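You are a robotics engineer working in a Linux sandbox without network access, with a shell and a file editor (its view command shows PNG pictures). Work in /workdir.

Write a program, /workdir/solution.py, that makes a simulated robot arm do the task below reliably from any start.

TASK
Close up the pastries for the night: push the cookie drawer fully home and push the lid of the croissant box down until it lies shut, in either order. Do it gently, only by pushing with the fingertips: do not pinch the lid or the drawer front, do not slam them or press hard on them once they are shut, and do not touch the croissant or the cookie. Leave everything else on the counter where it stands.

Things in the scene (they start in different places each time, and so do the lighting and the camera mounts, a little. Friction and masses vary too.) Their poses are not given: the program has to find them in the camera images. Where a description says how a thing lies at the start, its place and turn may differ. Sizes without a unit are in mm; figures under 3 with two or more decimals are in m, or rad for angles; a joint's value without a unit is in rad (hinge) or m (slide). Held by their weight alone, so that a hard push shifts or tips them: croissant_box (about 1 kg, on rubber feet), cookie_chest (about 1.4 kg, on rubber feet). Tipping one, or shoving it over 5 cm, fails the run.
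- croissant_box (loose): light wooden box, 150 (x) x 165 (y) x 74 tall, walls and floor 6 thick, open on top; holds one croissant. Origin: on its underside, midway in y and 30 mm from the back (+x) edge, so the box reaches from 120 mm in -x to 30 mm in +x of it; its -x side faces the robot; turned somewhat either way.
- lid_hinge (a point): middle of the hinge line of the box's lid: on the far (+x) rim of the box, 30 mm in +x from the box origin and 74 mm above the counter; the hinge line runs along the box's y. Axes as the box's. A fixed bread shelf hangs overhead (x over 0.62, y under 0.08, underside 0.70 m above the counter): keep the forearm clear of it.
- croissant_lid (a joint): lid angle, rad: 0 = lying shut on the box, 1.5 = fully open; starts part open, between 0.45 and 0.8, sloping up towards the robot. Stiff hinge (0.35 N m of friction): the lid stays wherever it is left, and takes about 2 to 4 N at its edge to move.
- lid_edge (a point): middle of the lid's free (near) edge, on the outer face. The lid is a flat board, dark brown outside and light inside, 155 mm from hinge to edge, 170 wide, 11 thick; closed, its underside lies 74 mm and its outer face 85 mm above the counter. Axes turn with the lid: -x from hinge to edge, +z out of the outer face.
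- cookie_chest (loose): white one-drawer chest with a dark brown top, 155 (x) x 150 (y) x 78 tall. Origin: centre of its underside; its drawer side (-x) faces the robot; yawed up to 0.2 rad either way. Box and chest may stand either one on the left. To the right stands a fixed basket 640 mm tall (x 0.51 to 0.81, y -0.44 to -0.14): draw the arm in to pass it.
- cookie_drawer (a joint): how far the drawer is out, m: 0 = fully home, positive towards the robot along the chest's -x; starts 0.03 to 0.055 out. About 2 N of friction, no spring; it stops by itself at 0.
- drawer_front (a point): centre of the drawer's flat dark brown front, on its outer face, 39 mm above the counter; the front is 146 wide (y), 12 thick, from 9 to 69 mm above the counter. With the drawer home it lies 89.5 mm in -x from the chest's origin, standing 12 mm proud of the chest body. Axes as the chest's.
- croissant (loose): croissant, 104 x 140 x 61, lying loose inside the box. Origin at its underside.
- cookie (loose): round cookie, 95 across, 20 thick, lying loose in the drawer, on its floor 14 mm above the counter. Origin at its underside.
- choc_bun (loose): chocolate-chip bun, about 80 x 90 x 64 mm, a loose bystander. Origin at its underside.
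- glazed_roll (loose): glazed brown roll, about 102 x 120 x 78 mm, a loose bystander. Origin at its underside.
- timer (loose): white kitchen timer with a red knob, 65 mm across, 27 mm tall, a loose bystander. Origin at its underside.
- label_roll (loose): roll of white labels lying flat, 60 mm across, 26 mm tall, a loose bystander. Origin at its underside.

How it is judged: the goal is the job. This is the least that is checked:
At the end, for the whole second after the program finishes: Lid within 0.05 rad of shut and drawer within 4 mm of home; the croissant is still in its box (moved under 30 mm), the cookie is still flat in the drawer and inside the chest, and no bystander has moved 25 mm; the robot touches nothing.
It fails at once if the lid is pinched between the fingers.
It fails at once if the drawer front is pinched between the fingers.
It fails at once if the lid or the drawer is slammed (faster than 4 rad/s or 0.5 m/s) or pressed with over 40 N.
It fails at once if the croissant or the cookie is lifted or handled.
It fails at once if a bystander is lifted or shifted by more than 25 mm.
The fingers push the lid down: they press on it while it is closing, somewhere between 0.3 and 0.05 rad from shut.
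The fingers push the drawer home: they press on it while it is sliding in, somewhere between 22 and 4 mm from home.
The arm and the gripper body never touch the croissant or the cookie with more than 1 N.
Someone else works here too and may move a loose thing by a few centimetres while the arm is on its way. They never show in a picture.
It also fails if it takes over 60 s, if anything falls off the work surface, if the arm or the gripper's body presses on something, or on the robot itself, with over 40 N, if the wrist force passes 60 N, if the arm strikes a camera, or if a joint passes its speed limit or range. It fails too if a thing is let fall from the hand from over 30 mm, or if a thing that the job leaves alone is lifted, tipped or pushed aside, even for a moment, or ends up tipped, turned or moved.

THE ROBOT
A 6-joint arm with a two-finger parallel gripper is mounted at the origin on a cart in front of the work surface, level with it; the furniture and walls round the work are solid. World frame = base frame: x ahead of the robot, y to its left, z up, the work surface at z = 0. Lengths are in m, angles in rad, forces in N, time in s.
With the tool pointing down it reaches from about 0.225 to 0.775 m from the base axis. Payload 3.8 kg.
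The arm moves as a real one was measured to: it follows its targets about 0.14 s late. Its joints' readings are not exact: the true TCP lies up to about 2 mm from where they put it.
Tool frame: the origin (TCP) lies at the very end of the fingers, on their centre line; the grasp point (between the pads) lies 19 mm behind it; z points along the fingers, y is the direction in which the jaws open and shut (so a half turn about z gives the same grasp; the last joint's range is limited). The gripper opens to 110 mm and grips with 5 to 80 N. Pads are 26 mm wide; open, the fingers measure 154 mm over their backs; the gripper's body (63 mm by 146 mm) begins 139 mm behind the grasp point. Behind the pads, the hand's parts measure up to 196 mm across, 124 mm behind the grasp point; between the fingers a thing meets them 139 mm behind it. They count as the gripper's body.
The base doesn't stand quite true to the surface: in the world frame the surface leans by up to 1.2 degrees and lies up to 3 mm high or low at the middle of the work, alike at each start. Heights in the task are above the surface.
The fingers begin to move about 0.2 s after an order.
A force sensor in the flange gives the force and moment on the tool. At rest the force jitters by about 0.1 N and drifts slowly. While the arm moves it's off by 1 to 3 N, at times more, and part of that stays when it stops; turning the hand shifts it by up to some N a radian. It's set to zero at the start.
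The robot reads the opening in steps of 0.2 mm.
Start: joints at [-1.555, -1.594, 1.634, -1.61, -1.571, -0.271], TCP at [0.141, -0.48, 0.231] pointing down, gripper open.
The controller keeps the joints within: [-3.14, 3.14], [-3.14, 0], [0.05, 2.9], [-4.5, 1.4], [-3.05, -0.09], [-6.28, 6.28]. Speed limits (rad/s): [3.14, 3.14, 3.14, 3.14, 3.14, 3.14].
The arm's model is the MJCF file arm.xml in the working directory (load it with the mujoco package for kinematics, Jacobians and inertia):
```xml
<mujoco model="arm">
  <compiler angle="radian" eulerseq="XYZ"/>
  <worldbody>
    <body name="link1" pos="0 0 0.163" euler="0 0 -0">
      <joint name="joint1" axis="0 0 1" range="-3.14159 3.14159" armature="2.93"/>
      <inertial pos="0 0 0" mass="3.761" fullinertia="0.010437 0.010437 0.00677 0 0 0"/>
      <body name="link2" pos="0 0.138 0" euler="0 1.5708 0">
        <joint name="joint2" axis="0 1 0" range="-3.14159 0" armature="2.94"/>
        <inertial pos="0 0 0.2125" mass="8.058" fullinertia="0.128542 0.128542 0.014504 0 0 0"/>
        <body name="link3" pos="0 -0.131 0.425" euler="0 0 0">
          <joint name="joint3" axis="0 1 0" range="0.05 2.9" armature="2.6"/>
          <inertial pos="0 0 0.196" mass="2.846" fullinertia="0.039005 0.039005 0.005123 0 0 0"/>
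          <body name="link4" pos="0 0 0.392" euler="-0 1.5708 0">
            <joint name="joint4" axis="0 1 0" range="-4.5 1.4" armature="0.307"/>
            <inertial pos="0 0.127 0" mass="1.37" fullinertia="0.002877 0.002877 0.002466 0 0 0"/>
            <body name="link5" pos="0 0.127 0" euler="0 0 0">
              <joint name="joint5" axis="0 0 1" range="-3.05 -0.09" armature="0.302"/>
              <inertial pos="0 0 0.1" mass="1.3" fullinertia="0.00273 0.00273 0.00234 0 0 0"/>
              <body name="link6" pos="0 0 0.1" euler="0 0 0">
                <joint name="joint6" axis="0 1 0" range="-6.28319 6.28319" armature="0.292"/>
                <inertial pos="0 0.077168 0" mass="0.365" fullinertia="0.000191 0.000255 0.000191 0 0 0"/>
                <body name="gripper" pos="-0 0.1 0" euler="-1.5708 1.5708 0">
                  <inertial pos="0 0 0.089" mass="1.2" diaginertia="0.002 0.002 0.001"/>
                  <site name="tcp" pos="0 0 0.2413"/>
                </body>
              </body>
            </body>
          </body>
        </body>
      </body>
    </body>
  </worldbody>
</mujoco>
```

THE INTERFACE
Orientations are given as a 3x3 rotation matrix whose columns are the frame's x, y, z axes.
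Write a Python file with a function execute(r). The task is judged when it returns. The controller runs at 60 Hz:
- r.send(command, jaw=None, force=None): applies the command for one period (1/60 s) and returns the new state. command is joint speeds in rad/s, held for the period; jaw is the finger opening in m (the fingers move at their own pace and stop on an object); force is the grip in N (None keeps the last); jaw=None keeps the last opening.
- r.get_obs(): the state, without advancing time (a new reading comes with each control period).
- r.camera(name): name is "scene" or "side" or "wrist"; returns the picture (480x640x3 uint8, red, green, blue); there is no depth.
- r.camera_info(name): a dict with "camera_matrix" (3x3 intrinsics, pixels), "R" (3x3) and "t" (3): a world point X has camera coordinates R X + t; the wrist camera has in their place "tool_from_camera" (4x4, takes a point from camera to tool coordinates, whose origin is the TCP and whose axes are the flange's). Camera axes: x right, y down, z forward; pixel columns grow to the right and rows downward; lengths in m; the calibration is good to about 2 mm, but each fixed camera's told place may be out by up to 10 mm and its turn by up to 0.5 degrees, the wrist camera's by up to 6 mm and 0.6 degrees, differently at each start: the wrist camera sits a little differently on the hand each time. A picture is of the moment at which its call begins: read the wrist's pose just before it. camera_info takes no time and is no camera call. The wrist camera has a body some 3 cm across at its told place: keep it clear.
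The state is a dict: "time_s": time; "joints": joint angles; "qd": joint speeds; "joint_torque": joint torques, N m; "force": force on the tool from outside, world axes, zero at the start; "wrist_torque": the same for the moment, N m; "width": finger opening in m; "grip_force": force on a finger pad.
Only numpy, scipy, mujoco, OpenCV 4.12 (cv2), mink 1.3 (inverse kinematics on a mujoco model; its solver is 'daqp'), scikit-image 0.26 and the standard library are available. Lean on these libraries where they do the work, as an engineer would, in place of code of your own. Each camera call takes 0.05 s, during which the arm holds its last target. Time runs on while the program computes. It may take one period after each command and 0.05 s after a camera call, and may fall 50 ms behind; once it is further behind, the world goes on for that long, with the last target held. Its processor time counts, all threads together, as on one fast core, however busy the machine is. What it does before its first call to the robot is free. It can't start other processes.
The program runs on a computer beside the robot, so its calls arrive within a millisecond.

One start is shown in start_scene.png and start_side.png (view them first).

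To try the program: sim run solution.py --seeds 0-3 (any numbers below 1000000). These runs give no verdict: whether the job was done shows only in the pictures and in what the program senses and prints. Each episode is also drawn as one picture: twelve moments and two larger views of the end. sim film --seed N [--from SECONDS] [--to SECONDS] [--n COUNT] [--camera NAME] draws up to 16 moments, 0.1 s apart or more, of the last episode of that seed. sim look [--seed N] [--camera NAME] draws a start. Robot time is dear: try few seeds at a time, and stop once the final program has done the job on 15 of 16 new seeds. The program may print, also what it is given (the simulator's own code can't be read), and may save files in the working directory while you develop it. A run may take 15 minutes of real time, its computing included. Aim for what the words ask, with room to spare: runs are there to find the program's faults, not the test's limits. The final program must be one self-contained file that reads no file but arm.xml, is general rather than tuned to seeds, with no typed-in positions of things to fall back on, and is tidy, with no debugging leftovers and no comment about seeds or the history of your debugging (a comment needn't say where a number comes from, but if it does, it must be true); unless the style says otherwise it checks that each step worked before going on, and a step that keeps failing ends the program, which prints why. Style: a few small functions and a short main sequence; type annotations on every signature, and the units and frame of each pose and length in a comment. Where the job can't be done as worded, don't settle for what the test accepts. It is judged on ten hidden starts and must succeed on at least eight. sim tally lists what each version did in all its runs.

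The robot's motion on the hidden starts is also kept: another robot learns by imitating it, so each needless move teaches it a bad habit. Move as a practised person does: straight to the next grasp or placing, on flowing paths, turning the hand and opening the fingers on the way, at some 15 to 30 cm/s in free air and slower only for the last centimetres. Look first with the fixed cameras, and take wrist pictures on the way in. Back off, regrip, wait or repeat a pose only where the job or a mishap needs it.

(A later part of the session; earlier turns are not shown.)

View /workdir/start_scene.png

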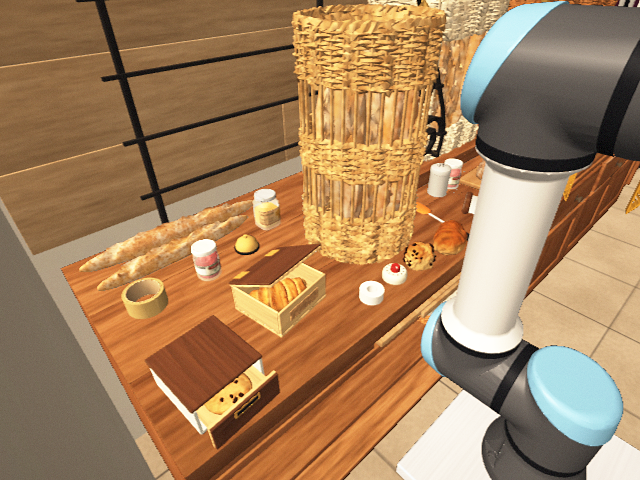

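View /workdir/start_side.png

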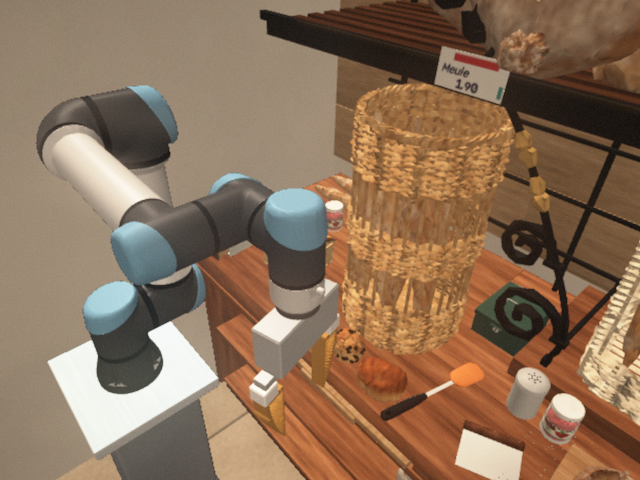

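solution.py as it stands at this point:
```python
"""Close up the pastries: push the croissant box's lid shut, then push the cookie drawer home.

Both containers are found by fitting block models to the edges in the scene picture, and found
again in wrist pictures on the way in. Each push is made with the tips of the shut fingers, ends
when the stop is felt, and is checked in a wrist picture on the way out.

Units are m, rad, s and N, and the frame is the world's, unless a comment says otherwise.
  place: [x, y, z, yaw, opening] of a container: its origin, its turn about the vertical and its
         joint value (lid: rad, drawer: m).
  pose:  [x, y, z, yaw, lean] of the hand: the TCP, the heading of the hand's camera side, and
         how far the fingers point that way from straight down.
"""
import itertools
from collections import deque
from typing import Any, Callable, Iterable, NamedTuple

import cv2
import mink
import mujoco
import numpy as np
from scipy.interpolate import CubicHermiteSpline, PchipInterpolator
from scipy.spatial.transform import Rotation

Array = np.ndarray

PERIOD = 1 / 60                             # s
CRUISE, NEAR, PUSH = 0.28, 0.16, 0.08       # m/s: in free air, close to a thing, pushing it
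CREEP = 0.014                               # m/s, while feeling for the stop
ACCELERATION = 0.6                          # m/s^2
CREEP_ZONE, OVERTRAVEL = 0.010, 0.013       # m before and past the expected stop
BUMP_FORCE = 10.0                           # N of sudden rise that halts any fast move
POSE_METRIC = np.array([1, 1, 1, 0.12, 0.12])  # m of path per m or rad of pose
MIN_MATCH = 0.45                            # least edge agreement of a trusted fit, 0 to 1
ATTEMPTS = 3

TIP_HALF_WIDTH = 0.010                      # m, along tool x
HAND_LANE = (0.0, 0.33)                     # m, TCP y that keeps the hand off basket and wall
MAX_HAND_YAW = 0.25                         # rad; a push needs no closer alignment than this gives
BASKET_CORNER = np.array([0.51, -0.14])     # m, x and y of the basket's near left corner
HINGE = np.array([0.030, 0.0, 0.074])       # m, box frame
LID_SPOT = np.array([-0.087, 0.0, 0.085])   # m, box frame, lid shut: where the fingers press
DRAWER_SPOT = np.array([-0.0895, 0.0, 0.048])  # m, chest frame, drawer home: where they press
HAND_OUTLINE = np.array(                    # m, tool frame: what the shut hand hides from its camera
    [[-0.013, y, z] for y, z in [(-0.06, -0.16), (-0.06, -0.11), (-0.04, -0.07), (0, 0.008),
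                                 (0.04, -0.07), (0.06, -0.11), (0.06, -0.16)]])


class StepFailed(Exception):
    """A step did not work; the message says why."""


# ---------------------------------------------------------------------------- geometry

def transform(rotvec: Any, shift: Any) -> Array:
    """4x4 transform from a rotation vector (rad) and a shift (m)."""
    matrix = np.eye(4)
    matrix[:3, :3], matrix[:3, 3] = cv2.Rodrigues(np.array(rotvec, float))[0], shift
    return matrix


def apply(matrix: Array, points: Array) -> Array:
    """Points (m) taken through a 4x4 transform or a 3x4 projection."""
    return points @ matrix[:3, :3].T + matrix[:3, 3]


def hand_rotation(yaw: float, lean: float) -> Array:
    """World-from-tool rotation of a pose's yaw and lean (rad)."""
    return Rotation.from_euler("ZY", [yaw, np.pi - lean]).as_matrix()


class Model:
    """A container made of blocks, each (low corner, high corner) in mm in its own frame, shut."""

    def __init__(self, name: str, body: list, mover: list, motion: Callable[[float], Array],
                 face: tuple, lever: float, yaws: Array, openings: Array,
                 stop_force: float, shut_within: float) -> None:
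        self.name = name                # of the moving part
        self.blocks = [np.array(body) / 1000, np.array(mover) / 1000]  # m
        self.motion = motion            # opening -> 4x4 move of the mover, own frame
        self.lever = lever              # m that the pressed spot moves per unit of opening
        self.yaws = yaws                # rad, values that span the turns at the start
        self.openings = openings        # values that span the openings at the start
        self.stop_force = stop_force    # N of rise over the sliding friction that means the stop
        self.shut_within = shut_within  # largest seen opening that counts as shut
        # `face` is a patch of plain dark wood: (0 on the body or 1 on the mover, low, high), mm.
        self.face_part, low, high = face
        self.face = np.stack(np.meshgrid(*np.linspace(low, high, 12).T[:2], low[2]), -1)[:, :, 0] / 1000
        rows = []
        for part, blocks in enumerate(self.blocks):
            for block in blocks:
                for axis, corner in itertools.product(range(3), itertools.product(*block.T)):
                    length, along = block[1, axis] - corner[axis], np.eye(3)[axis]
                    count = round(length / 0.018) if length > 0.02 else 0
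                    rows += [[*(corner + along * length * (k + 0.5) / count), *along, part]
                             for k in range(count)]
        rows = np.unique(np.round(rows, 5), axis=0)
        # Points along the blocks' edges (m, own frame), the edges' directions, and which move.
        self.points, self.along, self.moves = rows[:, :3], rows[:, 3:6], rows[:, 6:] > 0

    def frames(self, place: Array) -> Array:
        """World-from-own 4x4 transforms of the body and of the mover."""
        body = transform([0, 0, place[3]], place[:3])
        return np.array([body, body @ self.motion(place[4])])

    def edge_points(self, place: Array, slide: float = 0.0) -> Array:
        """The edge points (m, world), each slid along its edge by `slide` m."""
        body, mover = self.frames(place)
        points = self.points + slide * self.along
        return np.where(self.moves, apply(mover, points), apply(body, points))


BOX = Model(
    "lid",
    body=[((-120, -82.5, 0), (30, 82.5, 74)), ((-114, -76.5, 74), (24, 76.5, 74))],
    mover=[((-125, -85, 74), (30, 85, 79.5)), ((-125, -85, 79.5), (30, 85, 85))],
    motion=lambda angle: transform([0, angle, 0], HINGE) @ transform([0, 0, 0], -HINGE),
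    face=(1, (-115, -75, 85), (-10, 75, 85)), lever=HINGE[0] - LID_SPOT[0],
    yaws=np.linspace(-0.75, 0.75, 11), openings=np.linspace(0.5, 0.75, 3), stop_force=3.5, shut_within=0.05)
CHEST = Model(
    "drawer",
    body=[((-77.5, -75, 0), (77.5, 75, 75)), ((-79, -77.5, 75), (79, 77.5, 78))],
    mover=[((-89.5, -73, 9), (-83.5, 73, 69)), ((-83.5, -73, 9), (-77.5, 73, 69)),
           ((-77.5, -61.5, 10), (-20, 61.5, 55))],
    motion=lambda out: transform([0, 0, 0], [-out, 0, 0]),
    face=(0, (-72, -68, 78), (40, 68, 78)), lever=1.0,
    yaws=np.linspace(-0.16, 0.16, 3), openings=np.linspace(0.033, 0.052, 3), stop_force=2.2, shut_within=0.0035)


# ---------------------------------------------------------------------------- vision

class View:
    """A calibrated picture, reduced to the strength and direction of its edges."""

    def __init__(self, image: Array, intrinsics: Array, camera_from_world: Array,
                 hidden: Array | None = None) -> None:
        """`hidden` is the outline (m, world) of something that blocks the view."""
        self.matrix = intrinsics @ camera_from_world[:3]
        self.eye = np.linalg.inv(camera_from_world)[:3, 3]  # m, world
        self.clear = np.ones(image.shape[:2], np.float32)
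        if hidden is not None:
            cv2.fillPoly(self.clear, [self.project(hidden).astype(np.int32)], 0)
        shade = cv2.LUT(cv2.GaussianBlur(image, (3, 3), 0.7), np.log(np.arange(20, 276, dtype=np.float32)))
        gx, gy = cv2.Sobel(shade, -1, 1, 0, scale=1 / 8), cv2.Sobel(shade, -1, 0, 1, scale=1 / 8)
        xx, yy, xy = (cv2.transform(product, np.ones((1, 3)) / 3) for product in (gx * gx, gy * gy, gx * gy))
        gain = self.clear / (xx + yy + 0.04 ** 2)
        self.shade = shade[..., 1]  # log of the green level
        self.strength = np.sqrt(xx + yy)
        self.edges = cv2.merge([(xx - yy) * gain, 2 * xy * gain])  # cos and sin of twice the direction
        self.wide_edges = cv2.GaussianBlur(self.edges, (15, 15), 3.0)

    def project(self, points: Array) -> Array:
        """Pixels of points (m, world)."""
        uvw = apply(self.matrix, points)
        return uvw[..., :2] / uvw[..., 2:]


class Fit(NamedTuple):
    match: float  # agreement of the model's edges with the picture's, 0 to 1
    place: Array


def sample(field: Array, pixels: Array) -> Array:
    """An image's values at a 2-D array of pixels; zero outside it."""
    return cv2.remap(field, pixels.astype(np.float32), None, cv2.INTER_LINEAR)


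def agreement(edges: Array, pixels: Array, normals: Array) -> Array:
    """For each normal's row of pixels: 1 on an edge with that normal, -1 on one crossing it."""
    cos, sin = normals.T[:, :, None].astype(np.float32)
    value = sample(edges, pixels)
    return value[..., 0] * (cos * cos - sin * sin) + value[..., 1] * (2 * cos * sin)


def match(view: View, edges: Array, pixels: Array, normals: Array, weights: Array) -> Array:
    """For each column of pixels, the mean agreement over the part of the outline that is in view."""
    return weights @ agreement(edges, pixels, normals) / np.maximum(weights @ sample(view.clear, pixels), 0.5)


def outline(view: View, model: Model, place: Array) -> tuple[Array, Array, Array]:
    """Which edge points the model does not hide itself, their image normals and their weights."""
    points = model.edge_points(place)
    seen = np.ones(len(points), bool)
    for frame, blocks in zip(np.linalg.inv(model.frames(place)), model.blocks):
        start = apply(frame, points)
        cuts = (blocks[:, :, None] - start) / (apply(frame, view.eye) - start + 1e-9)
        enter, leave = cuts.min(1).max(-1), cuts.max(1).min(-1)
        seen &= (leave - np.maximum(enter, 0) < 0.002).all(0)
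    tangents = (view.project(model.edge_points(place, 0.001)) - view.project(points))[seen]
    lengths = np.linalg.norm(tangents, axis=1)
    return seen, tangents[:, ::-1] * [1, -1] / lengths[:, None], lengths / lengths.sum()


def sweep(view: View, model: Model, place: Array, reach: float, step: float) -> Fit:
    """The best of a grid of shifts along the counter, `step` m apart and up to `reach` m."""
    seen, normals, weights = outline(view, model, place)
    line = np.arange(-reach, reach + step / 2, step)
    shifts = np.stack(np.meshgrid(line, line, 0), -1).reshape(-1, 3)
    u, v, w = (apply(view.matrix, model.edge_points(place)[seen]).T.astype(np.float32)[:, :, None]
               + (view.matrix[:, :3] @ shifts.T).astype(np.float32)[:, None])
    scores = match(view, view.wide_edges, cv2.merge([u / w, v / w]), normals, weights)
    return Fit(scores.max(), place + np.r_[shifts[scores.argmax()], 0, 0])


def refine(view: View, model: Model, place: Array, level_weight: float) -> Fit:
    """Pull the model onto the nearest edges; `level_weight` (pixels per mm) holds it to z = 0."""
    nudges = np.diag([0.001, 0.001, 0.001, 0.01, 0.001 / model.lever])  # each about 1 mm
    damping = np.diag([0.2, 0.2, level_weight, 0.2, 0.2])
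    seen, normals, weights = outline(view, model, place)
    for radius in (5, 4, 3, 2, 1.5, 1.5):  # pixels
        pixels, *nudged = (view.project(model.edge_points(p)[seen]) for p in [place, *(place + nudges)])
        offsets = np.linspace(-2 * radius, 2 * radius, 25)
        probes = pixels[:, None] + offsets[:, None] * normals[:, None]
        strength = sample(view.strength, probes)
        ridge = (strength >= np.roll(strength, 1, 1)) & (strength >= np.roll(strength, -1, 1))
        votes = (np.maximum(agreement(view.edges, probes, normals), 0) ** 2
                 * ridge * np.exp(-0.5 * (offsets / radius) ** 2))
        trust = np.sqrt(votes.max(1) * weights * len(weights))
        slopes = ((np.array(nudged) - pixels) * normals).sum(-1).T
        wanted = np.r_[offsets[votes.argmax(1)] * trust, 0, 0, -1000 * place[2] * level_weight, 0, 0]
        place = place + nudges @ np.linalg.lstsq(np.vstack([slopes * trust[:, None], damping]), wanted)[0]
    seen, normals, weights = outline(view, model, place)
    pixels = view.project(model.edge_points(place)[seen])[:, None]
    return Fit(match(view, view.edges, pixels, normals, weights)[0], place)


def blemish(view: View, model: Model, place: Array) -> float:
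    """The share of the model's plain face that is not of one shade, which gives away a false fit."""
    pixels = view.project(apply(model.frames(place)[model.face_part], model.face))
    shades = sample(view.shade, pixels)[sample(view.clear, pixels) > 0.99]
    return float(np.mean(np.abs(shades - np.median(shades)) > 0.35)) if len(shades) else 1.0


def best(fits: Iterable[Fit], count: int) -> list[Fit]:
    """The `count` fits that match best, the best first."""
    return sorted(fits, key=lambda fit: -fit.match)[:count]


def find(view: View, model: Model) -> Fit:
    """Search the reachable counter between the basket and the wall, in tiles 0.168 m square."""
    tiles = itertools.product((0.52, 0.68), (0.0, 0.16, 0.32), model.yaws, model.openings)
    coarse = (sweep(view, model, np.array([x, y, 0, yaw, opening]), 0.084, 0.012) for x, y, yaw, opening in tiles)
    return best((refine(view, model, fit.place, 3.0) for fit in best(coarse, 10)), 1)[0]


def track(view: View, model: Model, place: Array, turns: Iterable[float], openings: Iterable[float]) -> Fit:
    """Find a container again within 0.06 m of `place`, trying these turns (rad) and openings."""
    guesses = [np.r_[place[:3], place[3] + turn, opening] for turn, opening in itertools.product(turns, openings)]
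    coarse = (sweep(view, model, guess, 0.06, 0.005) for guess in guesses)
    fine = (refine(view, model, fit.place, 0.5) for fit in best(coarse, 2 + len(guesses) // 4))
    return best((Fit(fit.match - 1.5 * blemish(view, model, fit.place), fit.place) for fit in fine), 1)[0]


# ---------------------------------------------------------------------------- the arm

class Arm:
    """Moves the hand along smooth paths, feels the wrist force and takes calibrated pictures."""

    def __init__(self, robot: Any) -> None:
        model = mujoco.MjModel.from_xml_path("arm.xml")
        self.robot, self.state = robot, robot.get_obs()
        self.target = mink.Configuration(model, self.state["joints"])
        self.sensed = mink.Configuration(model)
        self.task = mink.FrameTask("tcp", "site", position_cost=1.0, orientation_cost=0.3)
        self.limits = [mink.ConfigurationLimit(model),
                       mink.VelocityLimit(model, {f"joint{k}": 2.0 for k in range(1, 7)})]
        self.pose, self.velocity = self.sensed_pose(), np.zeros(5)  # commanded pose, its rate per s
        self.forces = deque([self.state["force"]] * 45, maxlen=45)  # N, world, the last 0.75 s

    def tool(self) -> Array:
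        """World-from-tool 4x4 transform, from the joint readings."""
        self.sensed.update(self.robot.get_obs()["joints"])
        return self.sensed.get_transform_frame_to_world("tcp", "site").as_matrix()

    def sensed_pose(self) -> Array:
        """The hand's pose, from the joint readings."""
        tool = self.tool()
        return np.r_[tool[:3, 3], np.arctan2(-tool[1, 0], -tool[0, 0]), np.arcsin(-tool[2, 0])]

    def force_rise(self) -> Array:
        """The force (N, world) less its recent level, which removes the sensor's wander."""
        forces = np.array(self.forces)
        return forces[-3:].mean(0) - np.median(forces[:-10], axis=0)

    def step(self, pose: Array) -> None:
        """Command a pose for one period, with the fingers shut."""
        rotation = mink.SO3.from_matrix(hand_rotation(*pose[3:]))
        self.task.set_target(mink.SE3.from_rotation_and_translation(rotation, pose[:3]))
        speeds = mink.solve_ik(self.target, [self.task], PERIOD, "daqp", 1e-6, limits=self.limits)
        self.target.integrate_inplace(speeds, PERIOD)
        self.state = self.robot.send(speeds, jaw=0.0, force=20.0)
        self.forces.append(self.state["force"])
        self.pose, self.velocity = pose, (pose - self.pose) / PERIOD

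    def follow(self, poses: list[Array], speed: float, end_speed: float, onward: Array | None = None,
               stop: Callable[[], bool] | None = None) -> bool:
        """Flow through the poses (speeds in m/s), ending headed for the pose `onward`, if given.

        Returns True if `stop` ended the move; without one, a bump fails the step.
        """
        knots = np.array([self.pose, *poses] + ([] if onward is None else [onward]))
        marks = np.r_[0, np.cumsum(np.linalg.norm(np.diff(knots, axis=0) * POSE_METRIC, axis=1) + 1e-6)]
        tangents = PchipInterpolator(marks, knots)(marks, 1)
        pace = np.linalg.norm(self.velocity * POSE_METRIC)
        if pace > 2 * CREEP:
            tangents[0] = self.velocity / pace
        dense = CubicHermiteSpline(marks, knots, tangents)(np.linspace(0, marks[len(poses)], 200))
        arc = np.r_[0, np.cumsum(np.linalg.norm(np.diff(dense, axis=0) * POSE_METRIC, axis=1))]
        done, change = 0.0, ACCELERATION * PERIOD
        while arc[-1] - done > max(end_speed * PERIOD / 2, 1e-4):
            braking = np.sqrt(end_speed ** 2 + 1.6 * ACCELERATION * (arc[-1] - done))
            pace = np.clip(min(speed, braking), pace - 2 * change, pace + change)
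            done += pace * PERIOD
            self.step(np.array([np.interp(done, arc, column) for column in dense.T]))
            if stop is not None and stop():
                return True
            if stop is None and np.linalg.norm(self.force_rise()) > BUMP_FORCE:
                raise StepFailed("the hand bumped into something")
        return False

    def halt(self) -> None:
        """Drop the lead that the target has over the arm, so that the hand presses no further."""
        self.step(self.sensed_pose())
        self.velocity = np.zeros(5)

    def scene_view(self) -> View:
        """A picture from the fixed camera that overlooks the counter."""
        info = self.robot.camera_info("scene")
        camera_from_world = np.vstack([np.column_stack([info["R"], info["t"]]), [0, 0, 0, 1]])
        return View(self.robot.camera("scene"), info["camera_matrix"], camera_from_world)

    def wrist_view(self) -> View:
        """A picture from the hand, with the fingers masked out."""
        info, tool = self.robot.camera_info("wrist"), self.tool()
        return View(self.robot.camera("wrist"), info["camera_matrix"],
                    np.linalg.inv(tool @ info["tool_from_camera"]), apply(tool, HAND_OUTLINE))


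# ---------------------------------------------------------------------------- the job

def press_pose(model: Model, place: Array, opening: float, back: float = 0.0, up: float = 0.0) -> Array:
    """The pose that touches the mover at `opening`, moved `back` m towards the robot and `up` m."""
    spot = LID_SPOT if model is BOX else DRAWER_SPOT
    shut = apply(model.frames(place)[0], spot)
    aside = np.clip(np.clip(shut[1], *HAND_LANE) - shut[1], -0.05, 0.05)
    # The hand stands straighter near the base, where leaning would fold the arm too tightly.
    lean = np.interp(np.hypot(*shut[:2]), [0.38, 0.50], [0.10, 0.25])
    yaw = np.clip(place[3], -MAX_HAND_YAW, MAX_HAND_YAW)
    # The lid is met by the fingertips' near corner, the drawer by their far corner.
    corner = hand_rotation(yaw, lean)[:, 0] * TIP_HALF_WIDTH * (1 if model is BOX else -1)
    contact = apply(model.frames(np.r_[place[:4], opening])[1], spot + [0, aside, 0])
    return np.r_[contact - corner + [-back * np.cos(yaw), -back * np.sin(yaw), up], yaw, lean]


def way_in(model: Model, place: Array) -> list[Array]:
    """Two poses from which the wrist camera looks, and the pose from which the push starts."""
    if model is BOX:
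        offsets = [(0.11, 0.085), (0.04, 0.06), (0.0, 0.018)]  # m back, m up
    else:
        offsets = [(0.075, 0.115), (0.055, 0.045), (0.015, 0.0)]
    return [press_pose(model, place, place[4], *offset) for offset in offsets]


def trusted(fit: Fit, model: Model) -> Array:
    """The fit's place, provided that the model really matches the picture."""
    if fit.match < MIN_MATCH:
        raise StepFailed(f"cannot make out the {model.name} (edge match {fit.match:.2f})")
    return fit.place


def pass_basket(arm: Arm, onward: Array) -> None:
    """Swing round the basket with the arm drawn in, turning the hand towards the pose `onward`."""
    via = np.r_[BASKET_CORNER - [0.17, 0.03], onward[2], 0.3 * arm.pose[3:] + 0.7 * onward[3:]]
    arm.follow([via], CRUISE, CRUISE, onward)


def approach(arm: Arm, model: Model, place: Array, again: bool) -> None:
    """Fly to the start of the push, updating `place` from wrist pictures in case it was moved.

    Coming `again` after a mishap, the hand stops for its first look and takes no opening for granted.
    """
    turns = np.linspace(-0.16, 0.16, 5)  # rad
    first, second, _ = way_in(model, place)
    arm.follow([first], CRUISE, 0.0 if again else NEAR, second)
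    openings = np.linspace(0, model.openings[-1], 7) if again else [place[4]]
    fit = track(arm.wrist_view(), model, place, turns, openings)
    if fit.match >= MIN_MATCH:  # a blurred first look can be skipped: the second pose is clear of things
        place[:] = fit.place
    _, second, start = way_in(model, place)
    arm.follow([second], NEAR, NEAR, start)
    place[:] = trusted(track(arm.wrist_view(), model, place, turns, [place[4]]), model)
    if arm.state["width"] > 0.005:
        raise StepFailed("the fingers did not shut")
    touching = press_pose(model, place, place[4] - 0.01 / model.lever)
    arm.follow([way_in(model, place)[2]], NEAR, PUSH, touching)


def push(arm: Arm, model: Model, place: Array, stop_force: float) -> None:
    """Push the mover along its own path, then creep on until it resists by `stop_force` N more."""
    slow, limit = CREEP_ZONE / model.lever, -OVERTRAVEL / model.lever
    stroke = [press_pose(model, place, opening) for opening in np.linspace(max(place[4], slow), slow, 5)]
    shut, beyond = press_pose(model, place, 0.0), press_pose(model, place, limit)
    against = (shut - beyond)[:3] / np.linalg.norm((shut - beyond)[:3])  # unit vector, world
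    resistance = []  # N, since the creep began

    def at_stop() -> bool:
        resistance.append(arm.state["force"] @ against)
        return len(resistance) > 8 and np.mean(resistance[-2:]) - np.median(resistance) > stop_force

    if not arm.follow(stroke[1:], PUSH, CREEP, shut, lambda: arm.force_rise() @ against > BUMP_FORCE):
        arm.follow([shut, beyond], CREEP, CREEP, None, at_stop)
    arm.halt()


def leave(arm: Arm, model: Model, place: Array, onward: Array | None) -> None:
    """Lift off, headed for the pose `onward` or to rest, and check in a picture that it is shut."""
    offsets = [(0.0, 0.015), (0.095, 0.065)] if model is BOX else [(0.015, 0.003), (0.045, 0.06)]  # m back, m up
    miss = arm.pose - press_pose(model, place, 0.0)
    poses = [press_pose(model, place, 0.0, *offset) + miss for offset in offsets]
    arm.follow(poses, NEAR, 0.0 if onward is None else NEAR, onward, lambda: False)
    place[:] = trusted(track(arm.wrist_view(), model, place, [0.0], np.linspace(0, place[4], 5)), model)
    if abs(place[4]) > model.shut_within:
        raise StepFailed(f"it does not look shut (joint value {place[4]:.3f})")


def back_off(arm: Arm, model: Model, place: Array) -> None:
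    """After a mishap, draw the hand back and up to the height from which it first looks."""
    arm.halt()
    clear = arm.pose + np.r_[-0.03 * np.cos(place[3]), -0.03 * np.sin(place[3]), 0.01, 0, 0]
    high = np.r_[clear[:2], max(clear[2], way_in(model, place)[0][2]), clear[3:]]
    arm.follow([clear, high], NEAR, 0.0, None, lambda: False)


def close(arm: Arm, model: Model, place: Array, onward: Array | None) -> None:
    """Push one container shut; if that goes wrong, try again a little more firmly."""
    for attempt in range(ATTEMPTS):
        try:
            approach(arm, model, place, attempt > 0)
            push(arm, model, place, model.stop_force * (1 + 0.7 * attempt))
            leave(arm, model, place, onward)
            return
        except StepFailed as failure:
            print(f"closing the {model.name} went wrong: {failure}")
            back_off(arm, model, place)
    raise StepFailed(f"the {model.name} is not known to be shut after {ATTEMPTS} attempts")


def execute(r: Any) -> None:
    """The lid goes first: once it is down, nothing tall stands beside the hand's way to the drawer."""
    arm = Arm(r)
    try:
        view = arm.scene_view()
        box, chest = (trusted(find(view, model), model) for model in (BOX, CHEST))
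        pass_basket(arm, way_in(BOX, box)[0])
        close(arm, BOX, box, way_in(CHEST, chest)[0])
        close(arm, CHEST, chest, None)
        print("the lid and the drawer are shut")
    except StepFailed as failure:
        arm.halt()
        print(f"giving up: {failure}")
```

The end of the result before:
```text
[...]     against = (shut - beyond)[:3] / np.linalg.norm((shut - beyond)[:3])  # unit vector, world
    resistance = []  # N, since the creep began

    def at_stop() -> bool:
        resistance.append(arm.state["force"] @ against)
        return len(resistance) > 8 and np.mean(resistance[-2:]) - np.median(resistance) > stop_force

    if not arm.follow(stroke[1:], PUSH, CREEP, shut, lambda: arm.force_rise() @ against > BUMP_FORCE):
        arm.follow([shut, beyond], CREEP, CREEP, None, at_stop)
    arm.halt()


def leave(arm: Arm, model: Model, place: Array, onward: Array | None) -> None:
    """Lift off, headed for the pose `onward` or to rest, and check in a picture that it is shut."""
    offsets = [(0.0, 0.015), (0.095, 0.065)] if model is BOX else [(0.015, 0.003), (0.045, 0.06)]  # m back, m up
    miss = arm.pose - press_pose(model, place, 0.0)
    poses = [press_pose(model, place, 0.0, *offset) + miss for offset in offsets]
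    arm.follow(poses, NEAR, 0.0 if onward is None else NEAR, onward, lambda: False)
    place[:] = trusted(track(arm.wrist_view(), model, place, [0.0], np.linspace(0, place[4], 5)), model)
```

```bash
cd /workdir; python - <<'E'
s=open('solution.py').read()
for a,b in[("0.7 * attempt","0.3 * attempt"),
("            leave(arm, model, place, onward)\n","            leave(arm, model, place, onward)\n            print(f\"the {model.name} is shut (joint value seen: {place[4]:.3f})\")\n"),
('        print("the lid and the drawer are shut")\n',''),
("# rad; a push needs no closer alignment than this gives","# rad, the most that the hand turns to face a container"),
("  pose:  [x, y, z, yaw, lean]","  mover: a container's moving part, the lid or the drawer.\n  pose:  [x, y, z, yaw, lean]")]:
    assert s.count(a)==1,a;s=s.replace(a,b)
open('solution.py','w').write(s)
E
sim run solution.py --seeds 100-107
```

```text
seed 100: ran (12.07 s, 0.33 s of it while the program computed)
  peaks (forces smoothed over 0.04 s; joint_speed as a share of its limit): {'wrist_N': 8.46, 'joint_speed': 0.25}
  printed:
    the lid is shut (joint value seen: 0.005)
    the drawer is shut (joint value seen: 0.001)
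seed 101: ran (13.2 s, 0.4 s of it while the program computed)
  peaks (forces smoothed over 0.04 s; joint_speed as a share of its limit): {'wrist_N': 7.14, 'joint_speed': 0.29}
  printed:
    the lid is shut (joint value seen: 0.008)
    the drawer is shut (joint value seen: 0.001)
seed 102: ran (11.87 s, 0.33 s of it while the program computed)
  peaks (forces smoothed over 0.04 s; joint_speed as a share of its limit): {'wrist_N': 7.68, 'joint_speed': 0.37}
  printed:
    the lid is shut (joint value seen: -0.008)
    the drawer is shut (joint value seen: 0.001)
seed 103: ran (13.38 s, 0.35 s of it while the program computed)
  peaks (forces smoothed over 0.04 s; joint_speed as a share of its limit): {'wrist_N': 7.22, 'joint_speed': 0.32}
  printed:
    the lid is shut (joint value seen: 0.022)
    the drawer is shut (joint value seen: 0.001)
seed 104: ran (12.64 s, 0.31 s of it while the program computed)
  peaks (forces smoothed over 0.04 s; joint_speed as a share of its limit): {'wrist_N': 7.65, 'joint_speed': 0.28}
  printed:
    the lid is shut (joint value seen: 0.000)
    the drawer is shut (joint value seen: 0.001)
seed 105: ran (12.0 s, 0.3 s of it while the program computed)
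  peaks (forces smoothed over 0.04 s; joint_speed as a share of its limit): {'wrist_N': 8.06, 'joint_speed': 0.26}
  printed:
    the lid is shut (joint value seen: 0.009)
    the drawer is shut (joint value seen: 0.001)
seed 106: ran (12.74 s, 0.28 s of it while the program computed)
  peaks (forces smoothed over 0.04 s; joint_speed as a share of its limit): {'wrist_N': 7.91, 'joint_speed': 0.27}
  printed:
    the lid is shut (joint value seen: 0.007)
    the drawer is shut (joint value seen: 0.001)
seed 107: ran (12.1 s, 0.32 s of it while the program computed)
  peaks (forces smoothed over 0.04 s; joint_speed as a share of its limit): {'wrist_N': 8.71, 'joint_speed': 0.26}
  printed:
    the lid is shut (joint value seen: -0.008)
    the drawer is shut (joint value seen: 0.001)
seed 100 drawn, picture: /workdir/pics/film_26_100.png
seed 101 drawn, picture: /workdir/pics/film_26_101.png
seed 102 drawn, picture: /workdir/pics/film_26_102.png
seed 103 drawn, picture: /workdir/pics/film_26_103.png
seed 104 drawn, picture: /workdir/pics/film_26_104.png
seed 105 drawn, picture: /workdir/pics/film_26_105.png
seed 106 drawn, picture: /workdir/pics/film_26_106.png
seed 107 drawn, picture: /workdir/pics/film_26_107.png
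8 run
```

```bash
cd /workdir; sim run solution.py --seeds 108-115 | grep -v printed; cat > ends.py <<'E'
import cv2,glob,numpy as np
for name,R in(('e1',range(100,108)),('e2',range(108,116))):
    T=[]
    for s in R:
        im=cv2.imread(sorted(glob.glob(f'pics/film_*_{s}.png'))[-1])
        a=cv2.resize(im[75:225,10:230],(440,300));b=cv2.resize(im[525:675,910:1130],(440,300));c=cv2.resize(im[675:,:600],(400,300))
        cv2.putText(a,str(s),(5,20),0,.7,(0,255,255),2);T.append(np.hstack([a,b,c]))
    cv2.imwrite(name+'.png',np.vstack([np.hstack(T[i:i+2]) for i in range(0,8,2)]))
E
python ends.py
```

View /workdir/e1.png

View /workdir/e2.png

```text
seed 108: ran (12.37 s, 0.32 s of it while the program computed)
  peaks (forces smoothed over 0.04 s; joint_speed as a share of its limit): {'wrist_N': 9.22, 'joint_speed': 0.26}
    the lid is shut (joint value seen: -0.002)
    the drawer is shut (joint value seen: 0.001)
seed 109: ran (13.6 s, 0.3 s of it while the program computed)
  peaks (forces smoothed over 0.04 s; joint_speed as a share of its limit): {'wrist_N': 7.46, 'joint_speed': 0.35}
    the lid is shut (joint value seen: 0.013)
    the drawer is shut (joint value seen: 0.001)
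seed 110: ran (12.96 s, 0.34 s of it while the program computed)
  peaks (forces smoothed over 0.04 s; joint_speed as a share of its limit): {'wrist_N': 7.3, 'joint_speed': 0.3}
    the lid is shut (joint value seen: 0.004)
    the drawer is shut (joint value seen: 0.001)
seed 111: ran (12.38 s, 0.3 s of it while the program computed)
  peaks (forces smoothed over 0.04 s; joint_speed as a share of its limit): {'wrist_N': 7.66, 'joint_speed': 0.33}
    the lid is shut (joint value seen: -0.004)
    the drawer is shut (joint value seen: 0.001)
seed 112: ran (12.12 s, 0.24 s of it while the program computed)
  peaks (forces smoothed over 0.04 s; joint_speed as a share of its limit): {'wrist_N': 7.04, 'joint_speed': 0.27}
    the lid is shut (joint value seen: 0.021)
    the drawer is shut (joint value seen: 0.001)
seed 113: ran (12.59 s, 0.26 s of it while the program computed)
  peaks (forces smoothed over 0.04 s; joint_speed as a share of its limit): {'wrist_N': 10.31, 'joint_speed': 0.49}
    the lid is shut (joint value seen: 0.004)
    the drawer is shut (joint value seen: 0.001)
seed 114: ran (12.72 s, 0.53 s of it while the program computed)
  peaks (forces smoothed over 0.04 s; joint_speed as a share of its limit): {'wrist_N': 7.07, 'joint_speed': 0.28}
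    the lid is shut (joint value seen: -0.005)
    the drawer is shut (joint value seen: 0.001)
seed 115: ran (11.92 s, 0.28 s of it while the program computed)
  peaks (forces smoothed over 0.04 s; joint_speed as a share of its limit): {'wrist_N': 7.49, 'joint_speed': 0.3}
    the lid is shut (joint value seen: -0.012)
    the drawer is shut (joint value seen: 0.001)
seed 108 drawn, picture: /workdir/pics/film_34_108.png
seed 109 drawn, picture: /workdir/pics/film_34_109.png
seed 110 drawn, picture: /workdir/pics/film_34_110.png
seed 111 drawn, picture: /workdir/pics/film_34_111.png
seed 112 drawn, picture: /workdir/pics/film_34_112.png
seed 113 drawn, picture: /workdir/pics/film_34_113.png
seed 114 drawn, picture: /workdir/pics/film_34_114.png
seed 115 drawn, picture: /workdir/pics/film_34_115.png
8 run
```

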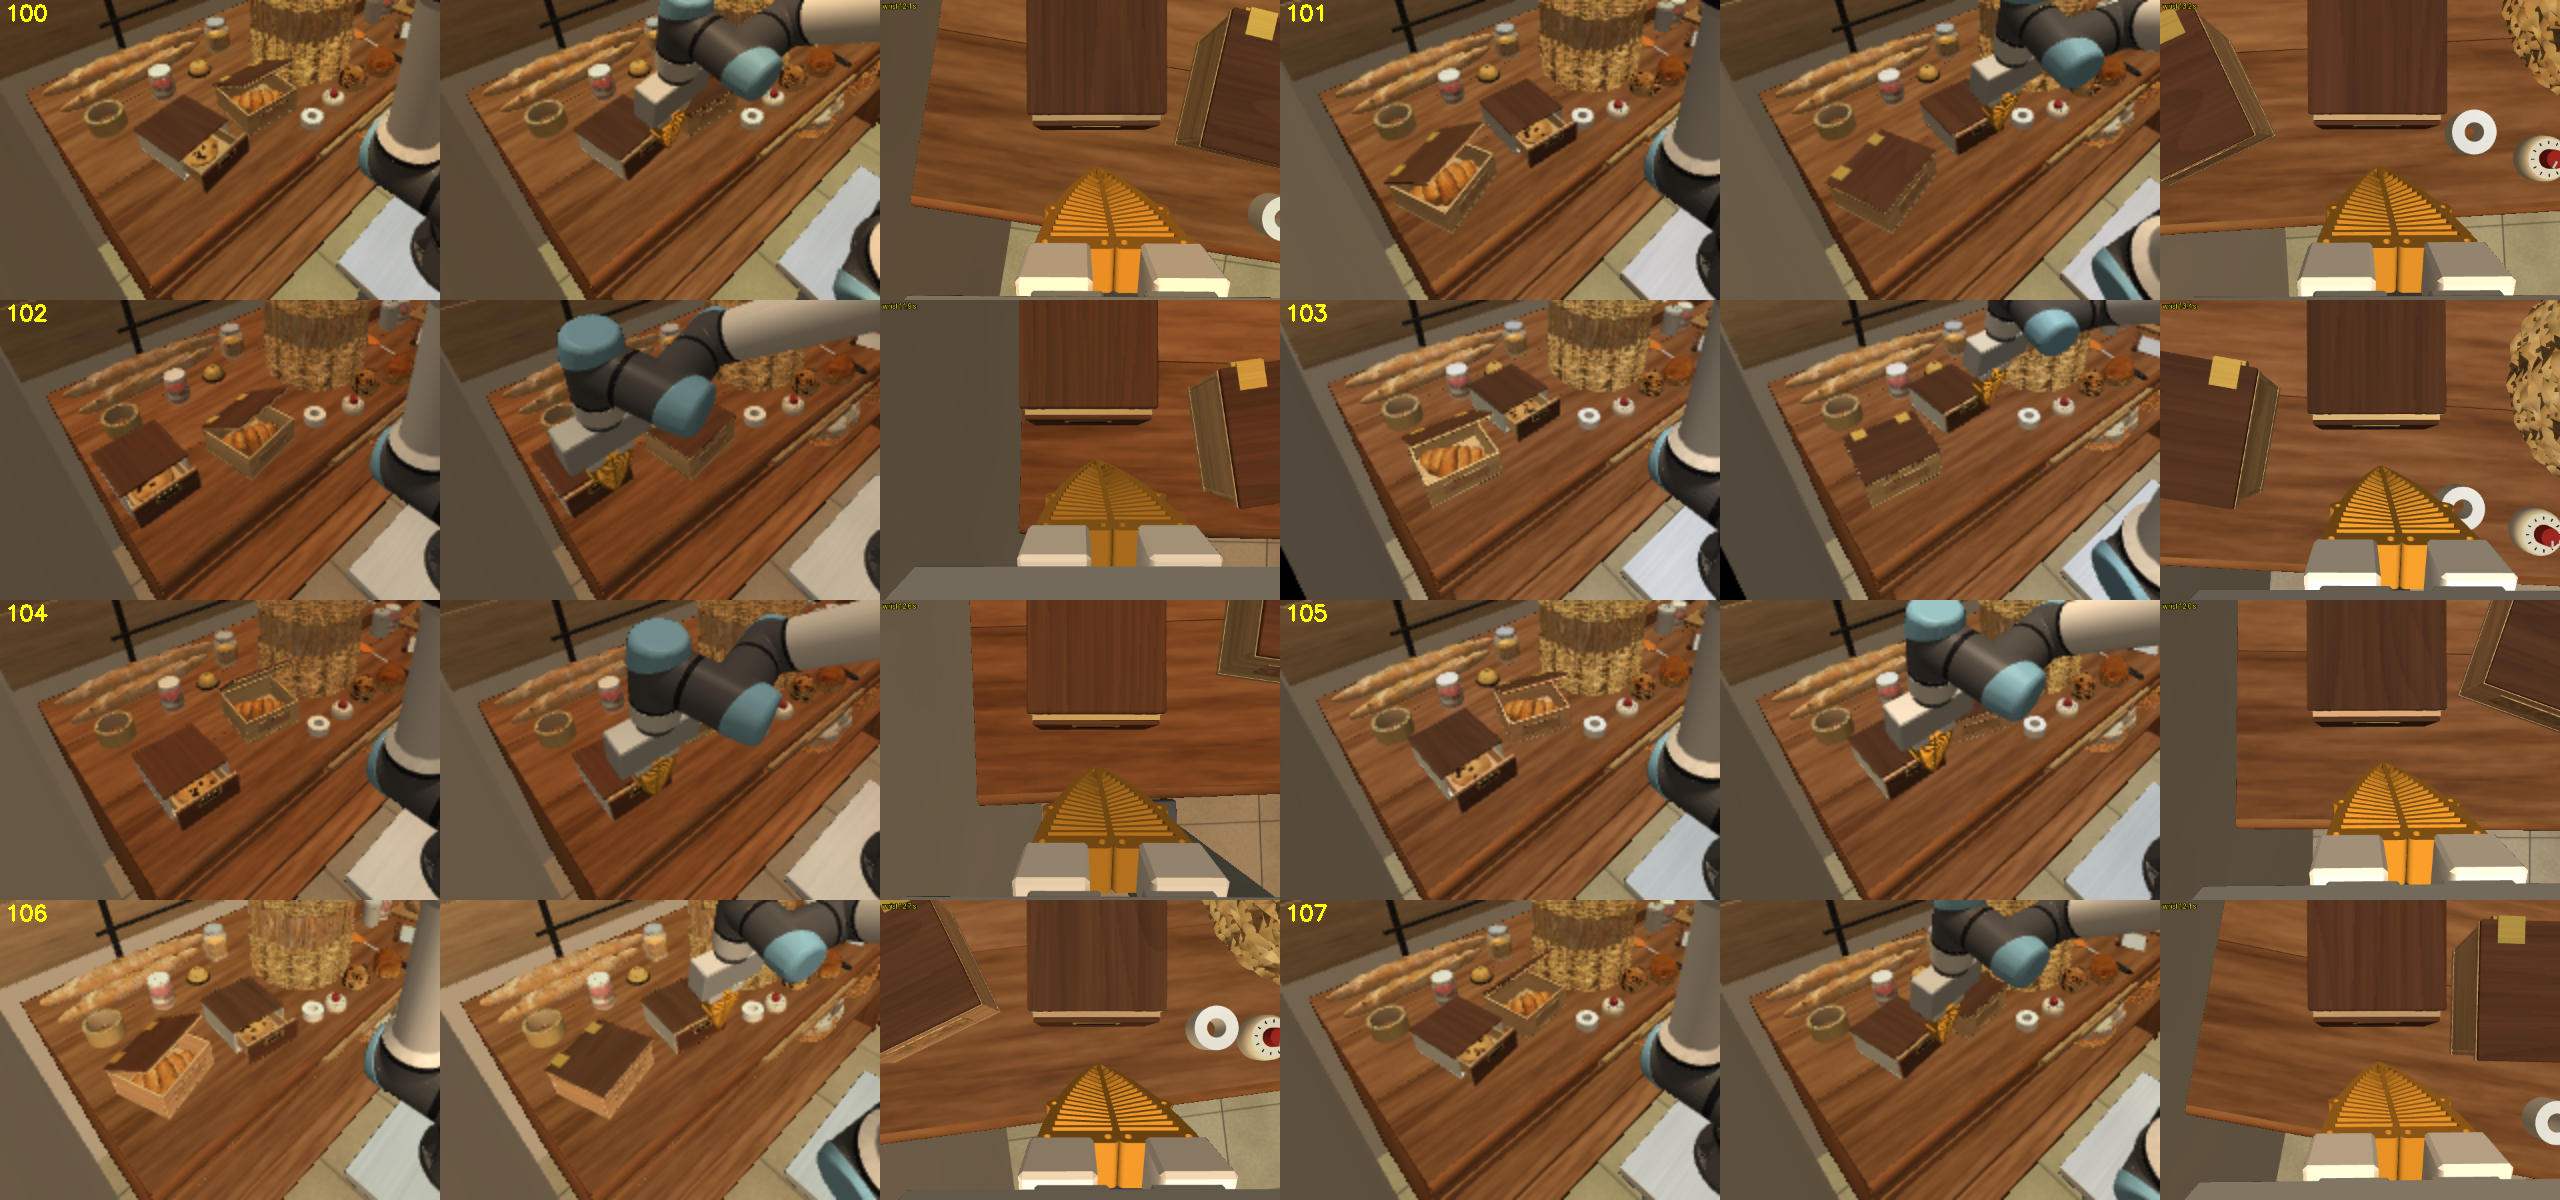

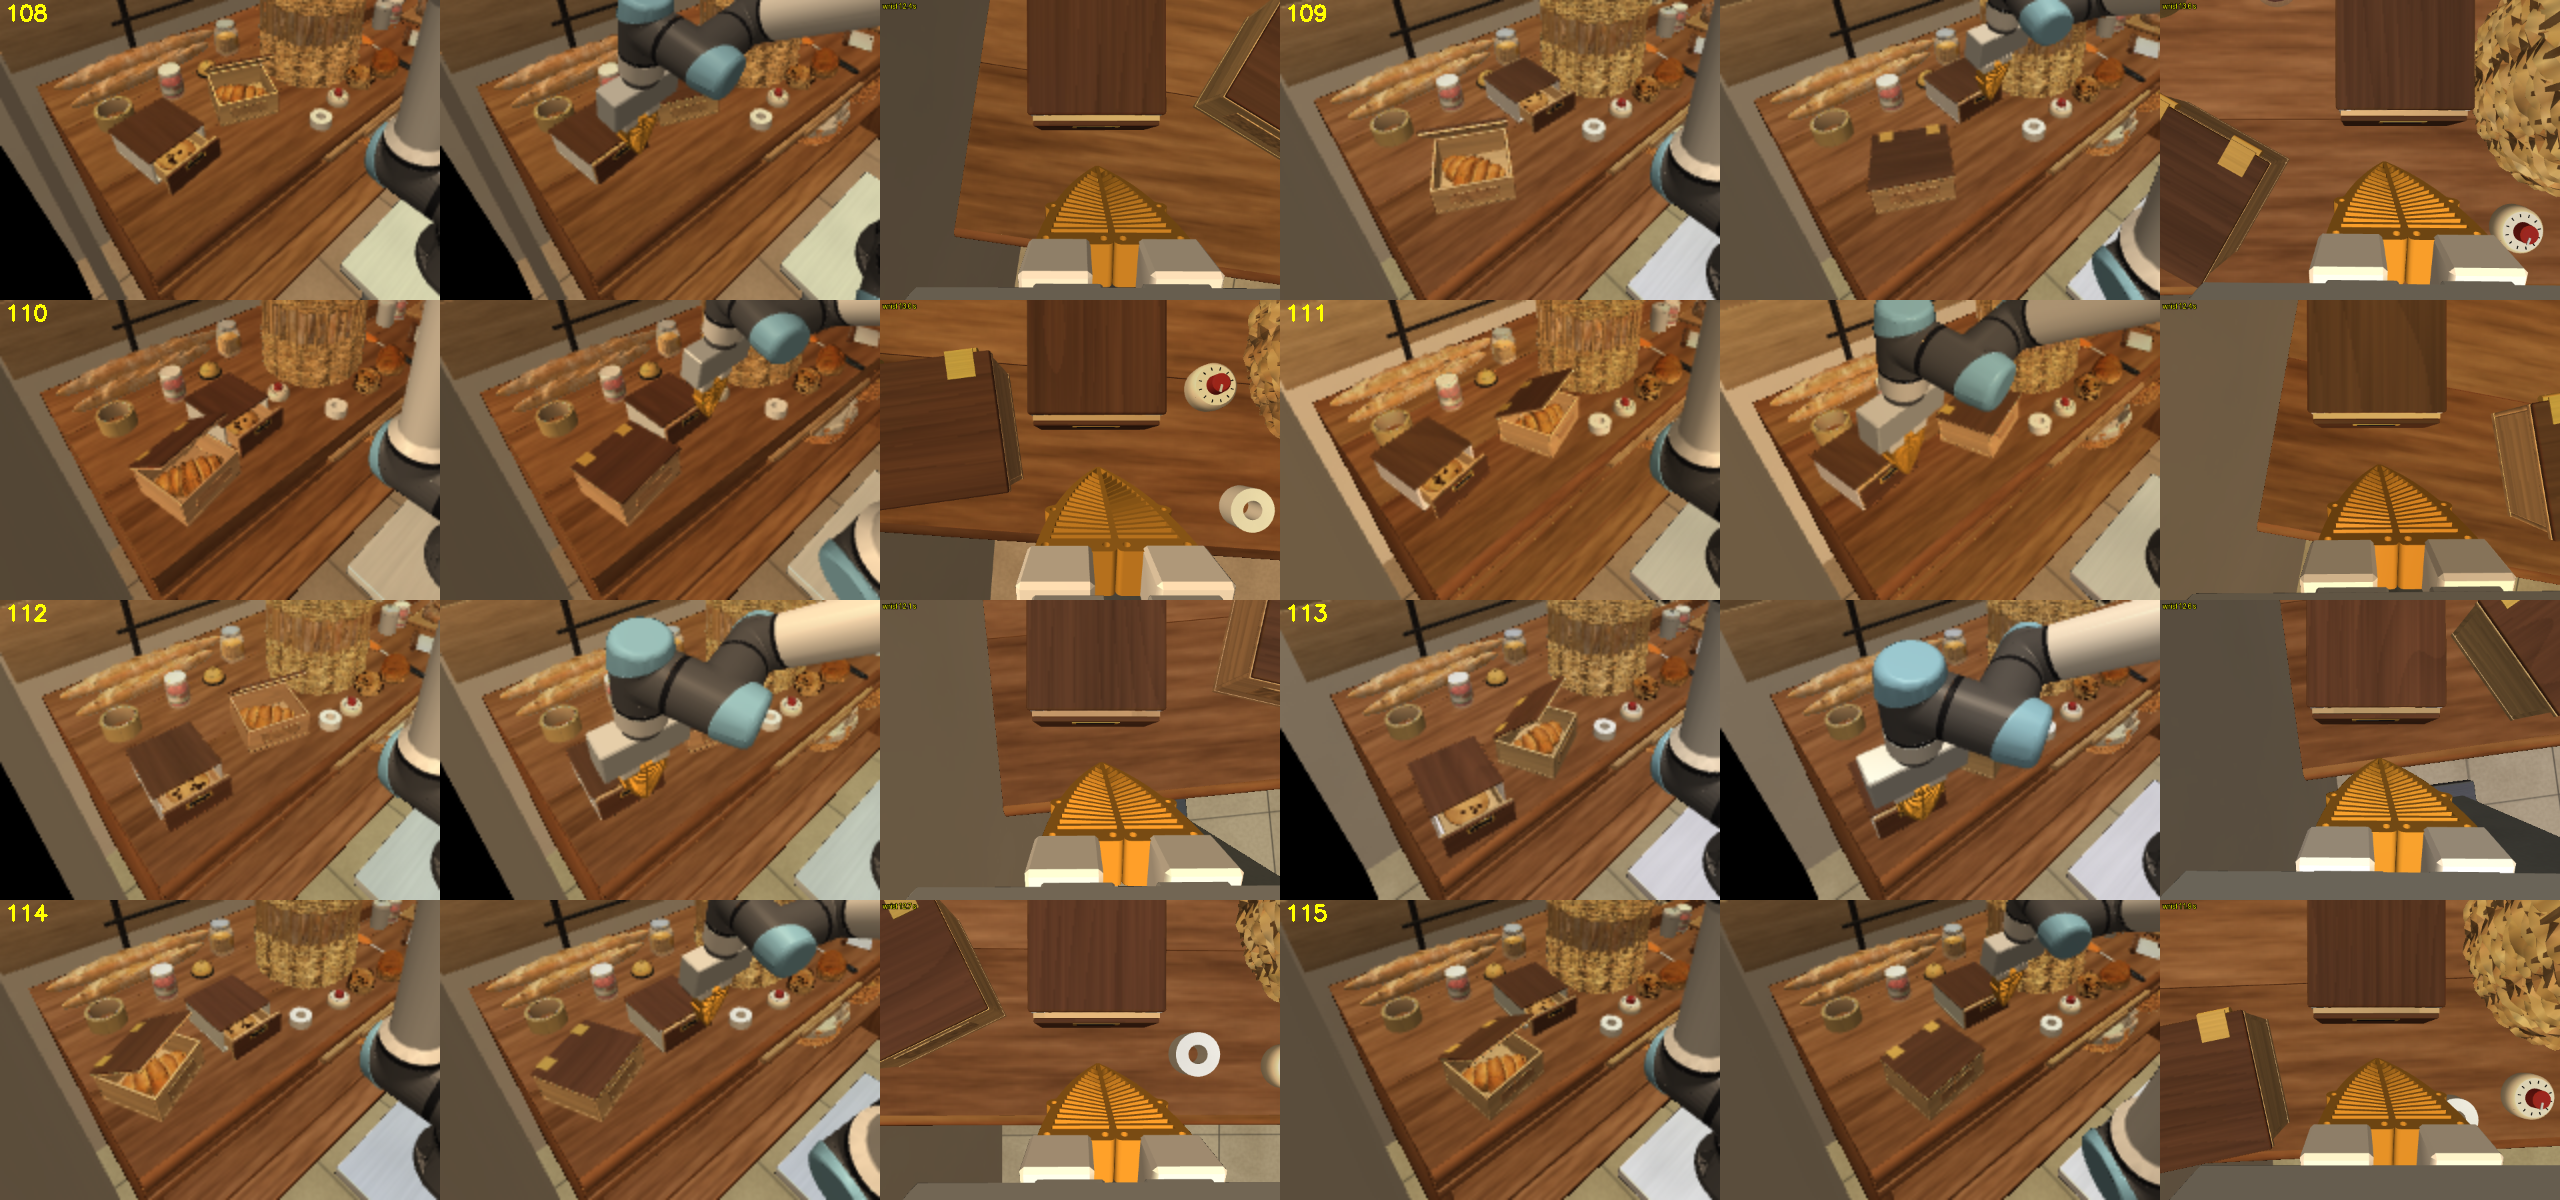

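```bash
cd /workdir; p=$(sim film --seed 109 --from 4 --to 12.4 --n 12 --camera scene | grep -o '/workdir/[^ ]*png'); cp $p m.png; mkdir -p dev; mv probe.py vis.py t*.py ed.py ov.py pl.py st.py fake.py fault.py dev.py devtail.py ends.py e1.png e2.png data dev/; sim tally; sed -n '/^def back_off/,$p' solution.py; grep -n -i "seed\|debug" solution.py
```

View /workdir/m.png

```text
version 1, probe.py: 1 runs, on seeds 0; peak wrist force 0 N, highest fall 0 mm, largest shift of a thing to be left alone 1 mm
version 2, probe.py: 4 runs, on seeds 0-2,5; peak wrist force 1 N, highest fall 0 mm, largest shift of a thing to be left alone 1 mm
version 3, dev.py: 2 runs, on seeds 1-2; peak wrist force 8 N, highest fall 0 mm, largest shift of a thing to be left alone 1 mm
version 4, dev.py: 6 runs, on seeds 5-10; peak wrist force 10 N, highest fall 0 mm, largest shift of a thing to be left alone 1 mm
version 5, dev.py: 1 runs, on seeds 8; peak wrist force 8 N, highest fall 0 mm, largest shift of a thing to be left alone 1 mm
version 6, fault.py: 2 runs, on seeds 11-12; peak wrist force 11 N, highest fall 0 mm, largest shift of a thing to be left alone 1 mm
version 7, fault.py: 2 runs, on seeds 11-12; peak wrist force 12 N, highest fall 0 mm, largest shift of a thing to be left alone 1 mm
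version 8, solution.py as it stands: 16 runs, on seeds 100-115; peak wrist force 10 N, highest fall 0 mm, largest shift of a thing to be left alone 1 mm
def back_off(arm: Arm, model: Model, place: Array) -> None:
    """After a mishap, draw the hand back and up to the height from which it first looks."""
    arm.halt()
    clear = arm.pose + np.r_[-0.03 * np.cos(place[3]), -0.03 * np.sin(place[3]), 0.01, 0, 0]
    high = np.r_[clear[:2], max(clear[2], way_in(model, place)[0][2]), clear[3:]]
    arm.follow([clear, high], NEAR, 0.0, None, lambda: False)


def close(arm: Arm, model: Model, place: Array, onward: Array | None) -> None:
    """Push one container shut; if that goes wrong, try again a little more firmly."""
    for attempt in range(ATTEMPTS):
        try:
            approach(arm, model, place, attempt > 0)
            push(arm, model, place, model.stop_force * (1 + 0.3 * attempt))
            leave(arm, model, place, onward)
            print(f"the {model.name} is shut (joint value seen: {place[4]:.3f})")
            return
        except StepFailed as failure:
            print(f"closing the {model.name} went wrong: {failure}")
            back_off(arm, model, place)
    raise StepFailed(f"the {model.name} is not known to be shut after {ATTEMPTS} attempts")


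def execute(r: Any) -> None:
    """The lid goes first: once it is down, nothing tall stands beside the hand's way to the drawer."""
    arm = Arm(r)
    try:
        view = arm.scene_view()
        box, chest = (trusted(find(view, model), model) for model in (BOX, CHEST))
        pass_basket(arm, way_in(BOX, box)[0])
        close(arm, BOX, box, way_in(CHEST, chest)[0])
        close(arm, CHEST, chest, None)
    except StepFailed as failure:
        arm.halt()
        print(f"giving up: {failure}")
```

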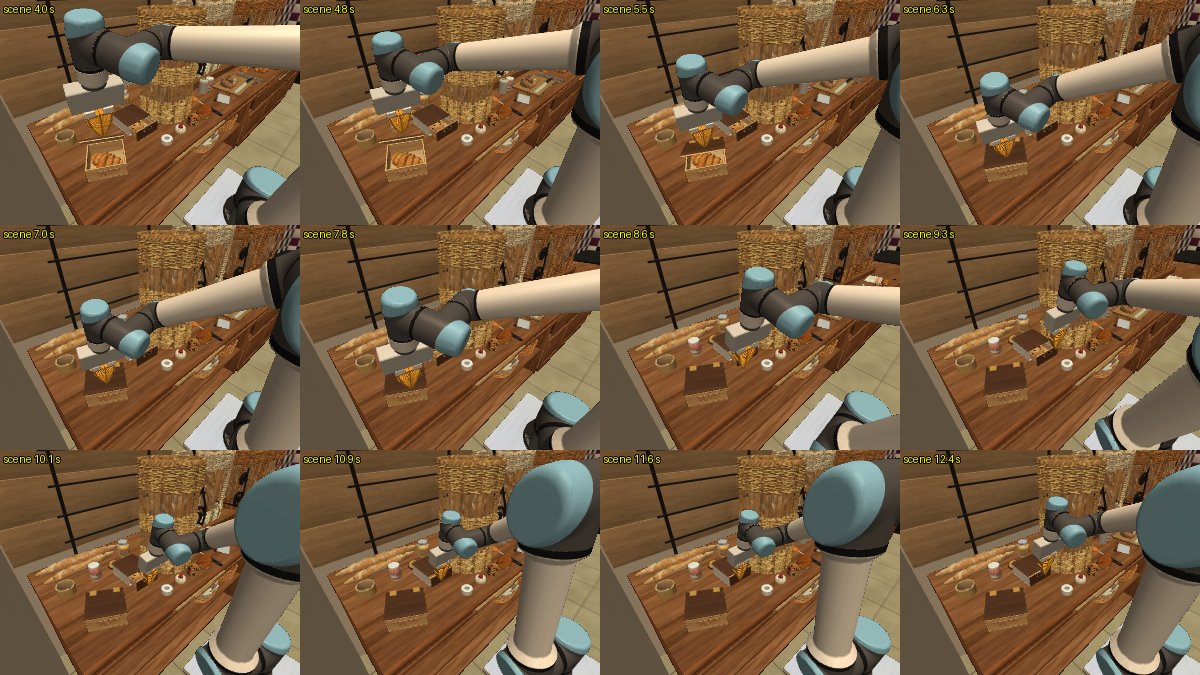

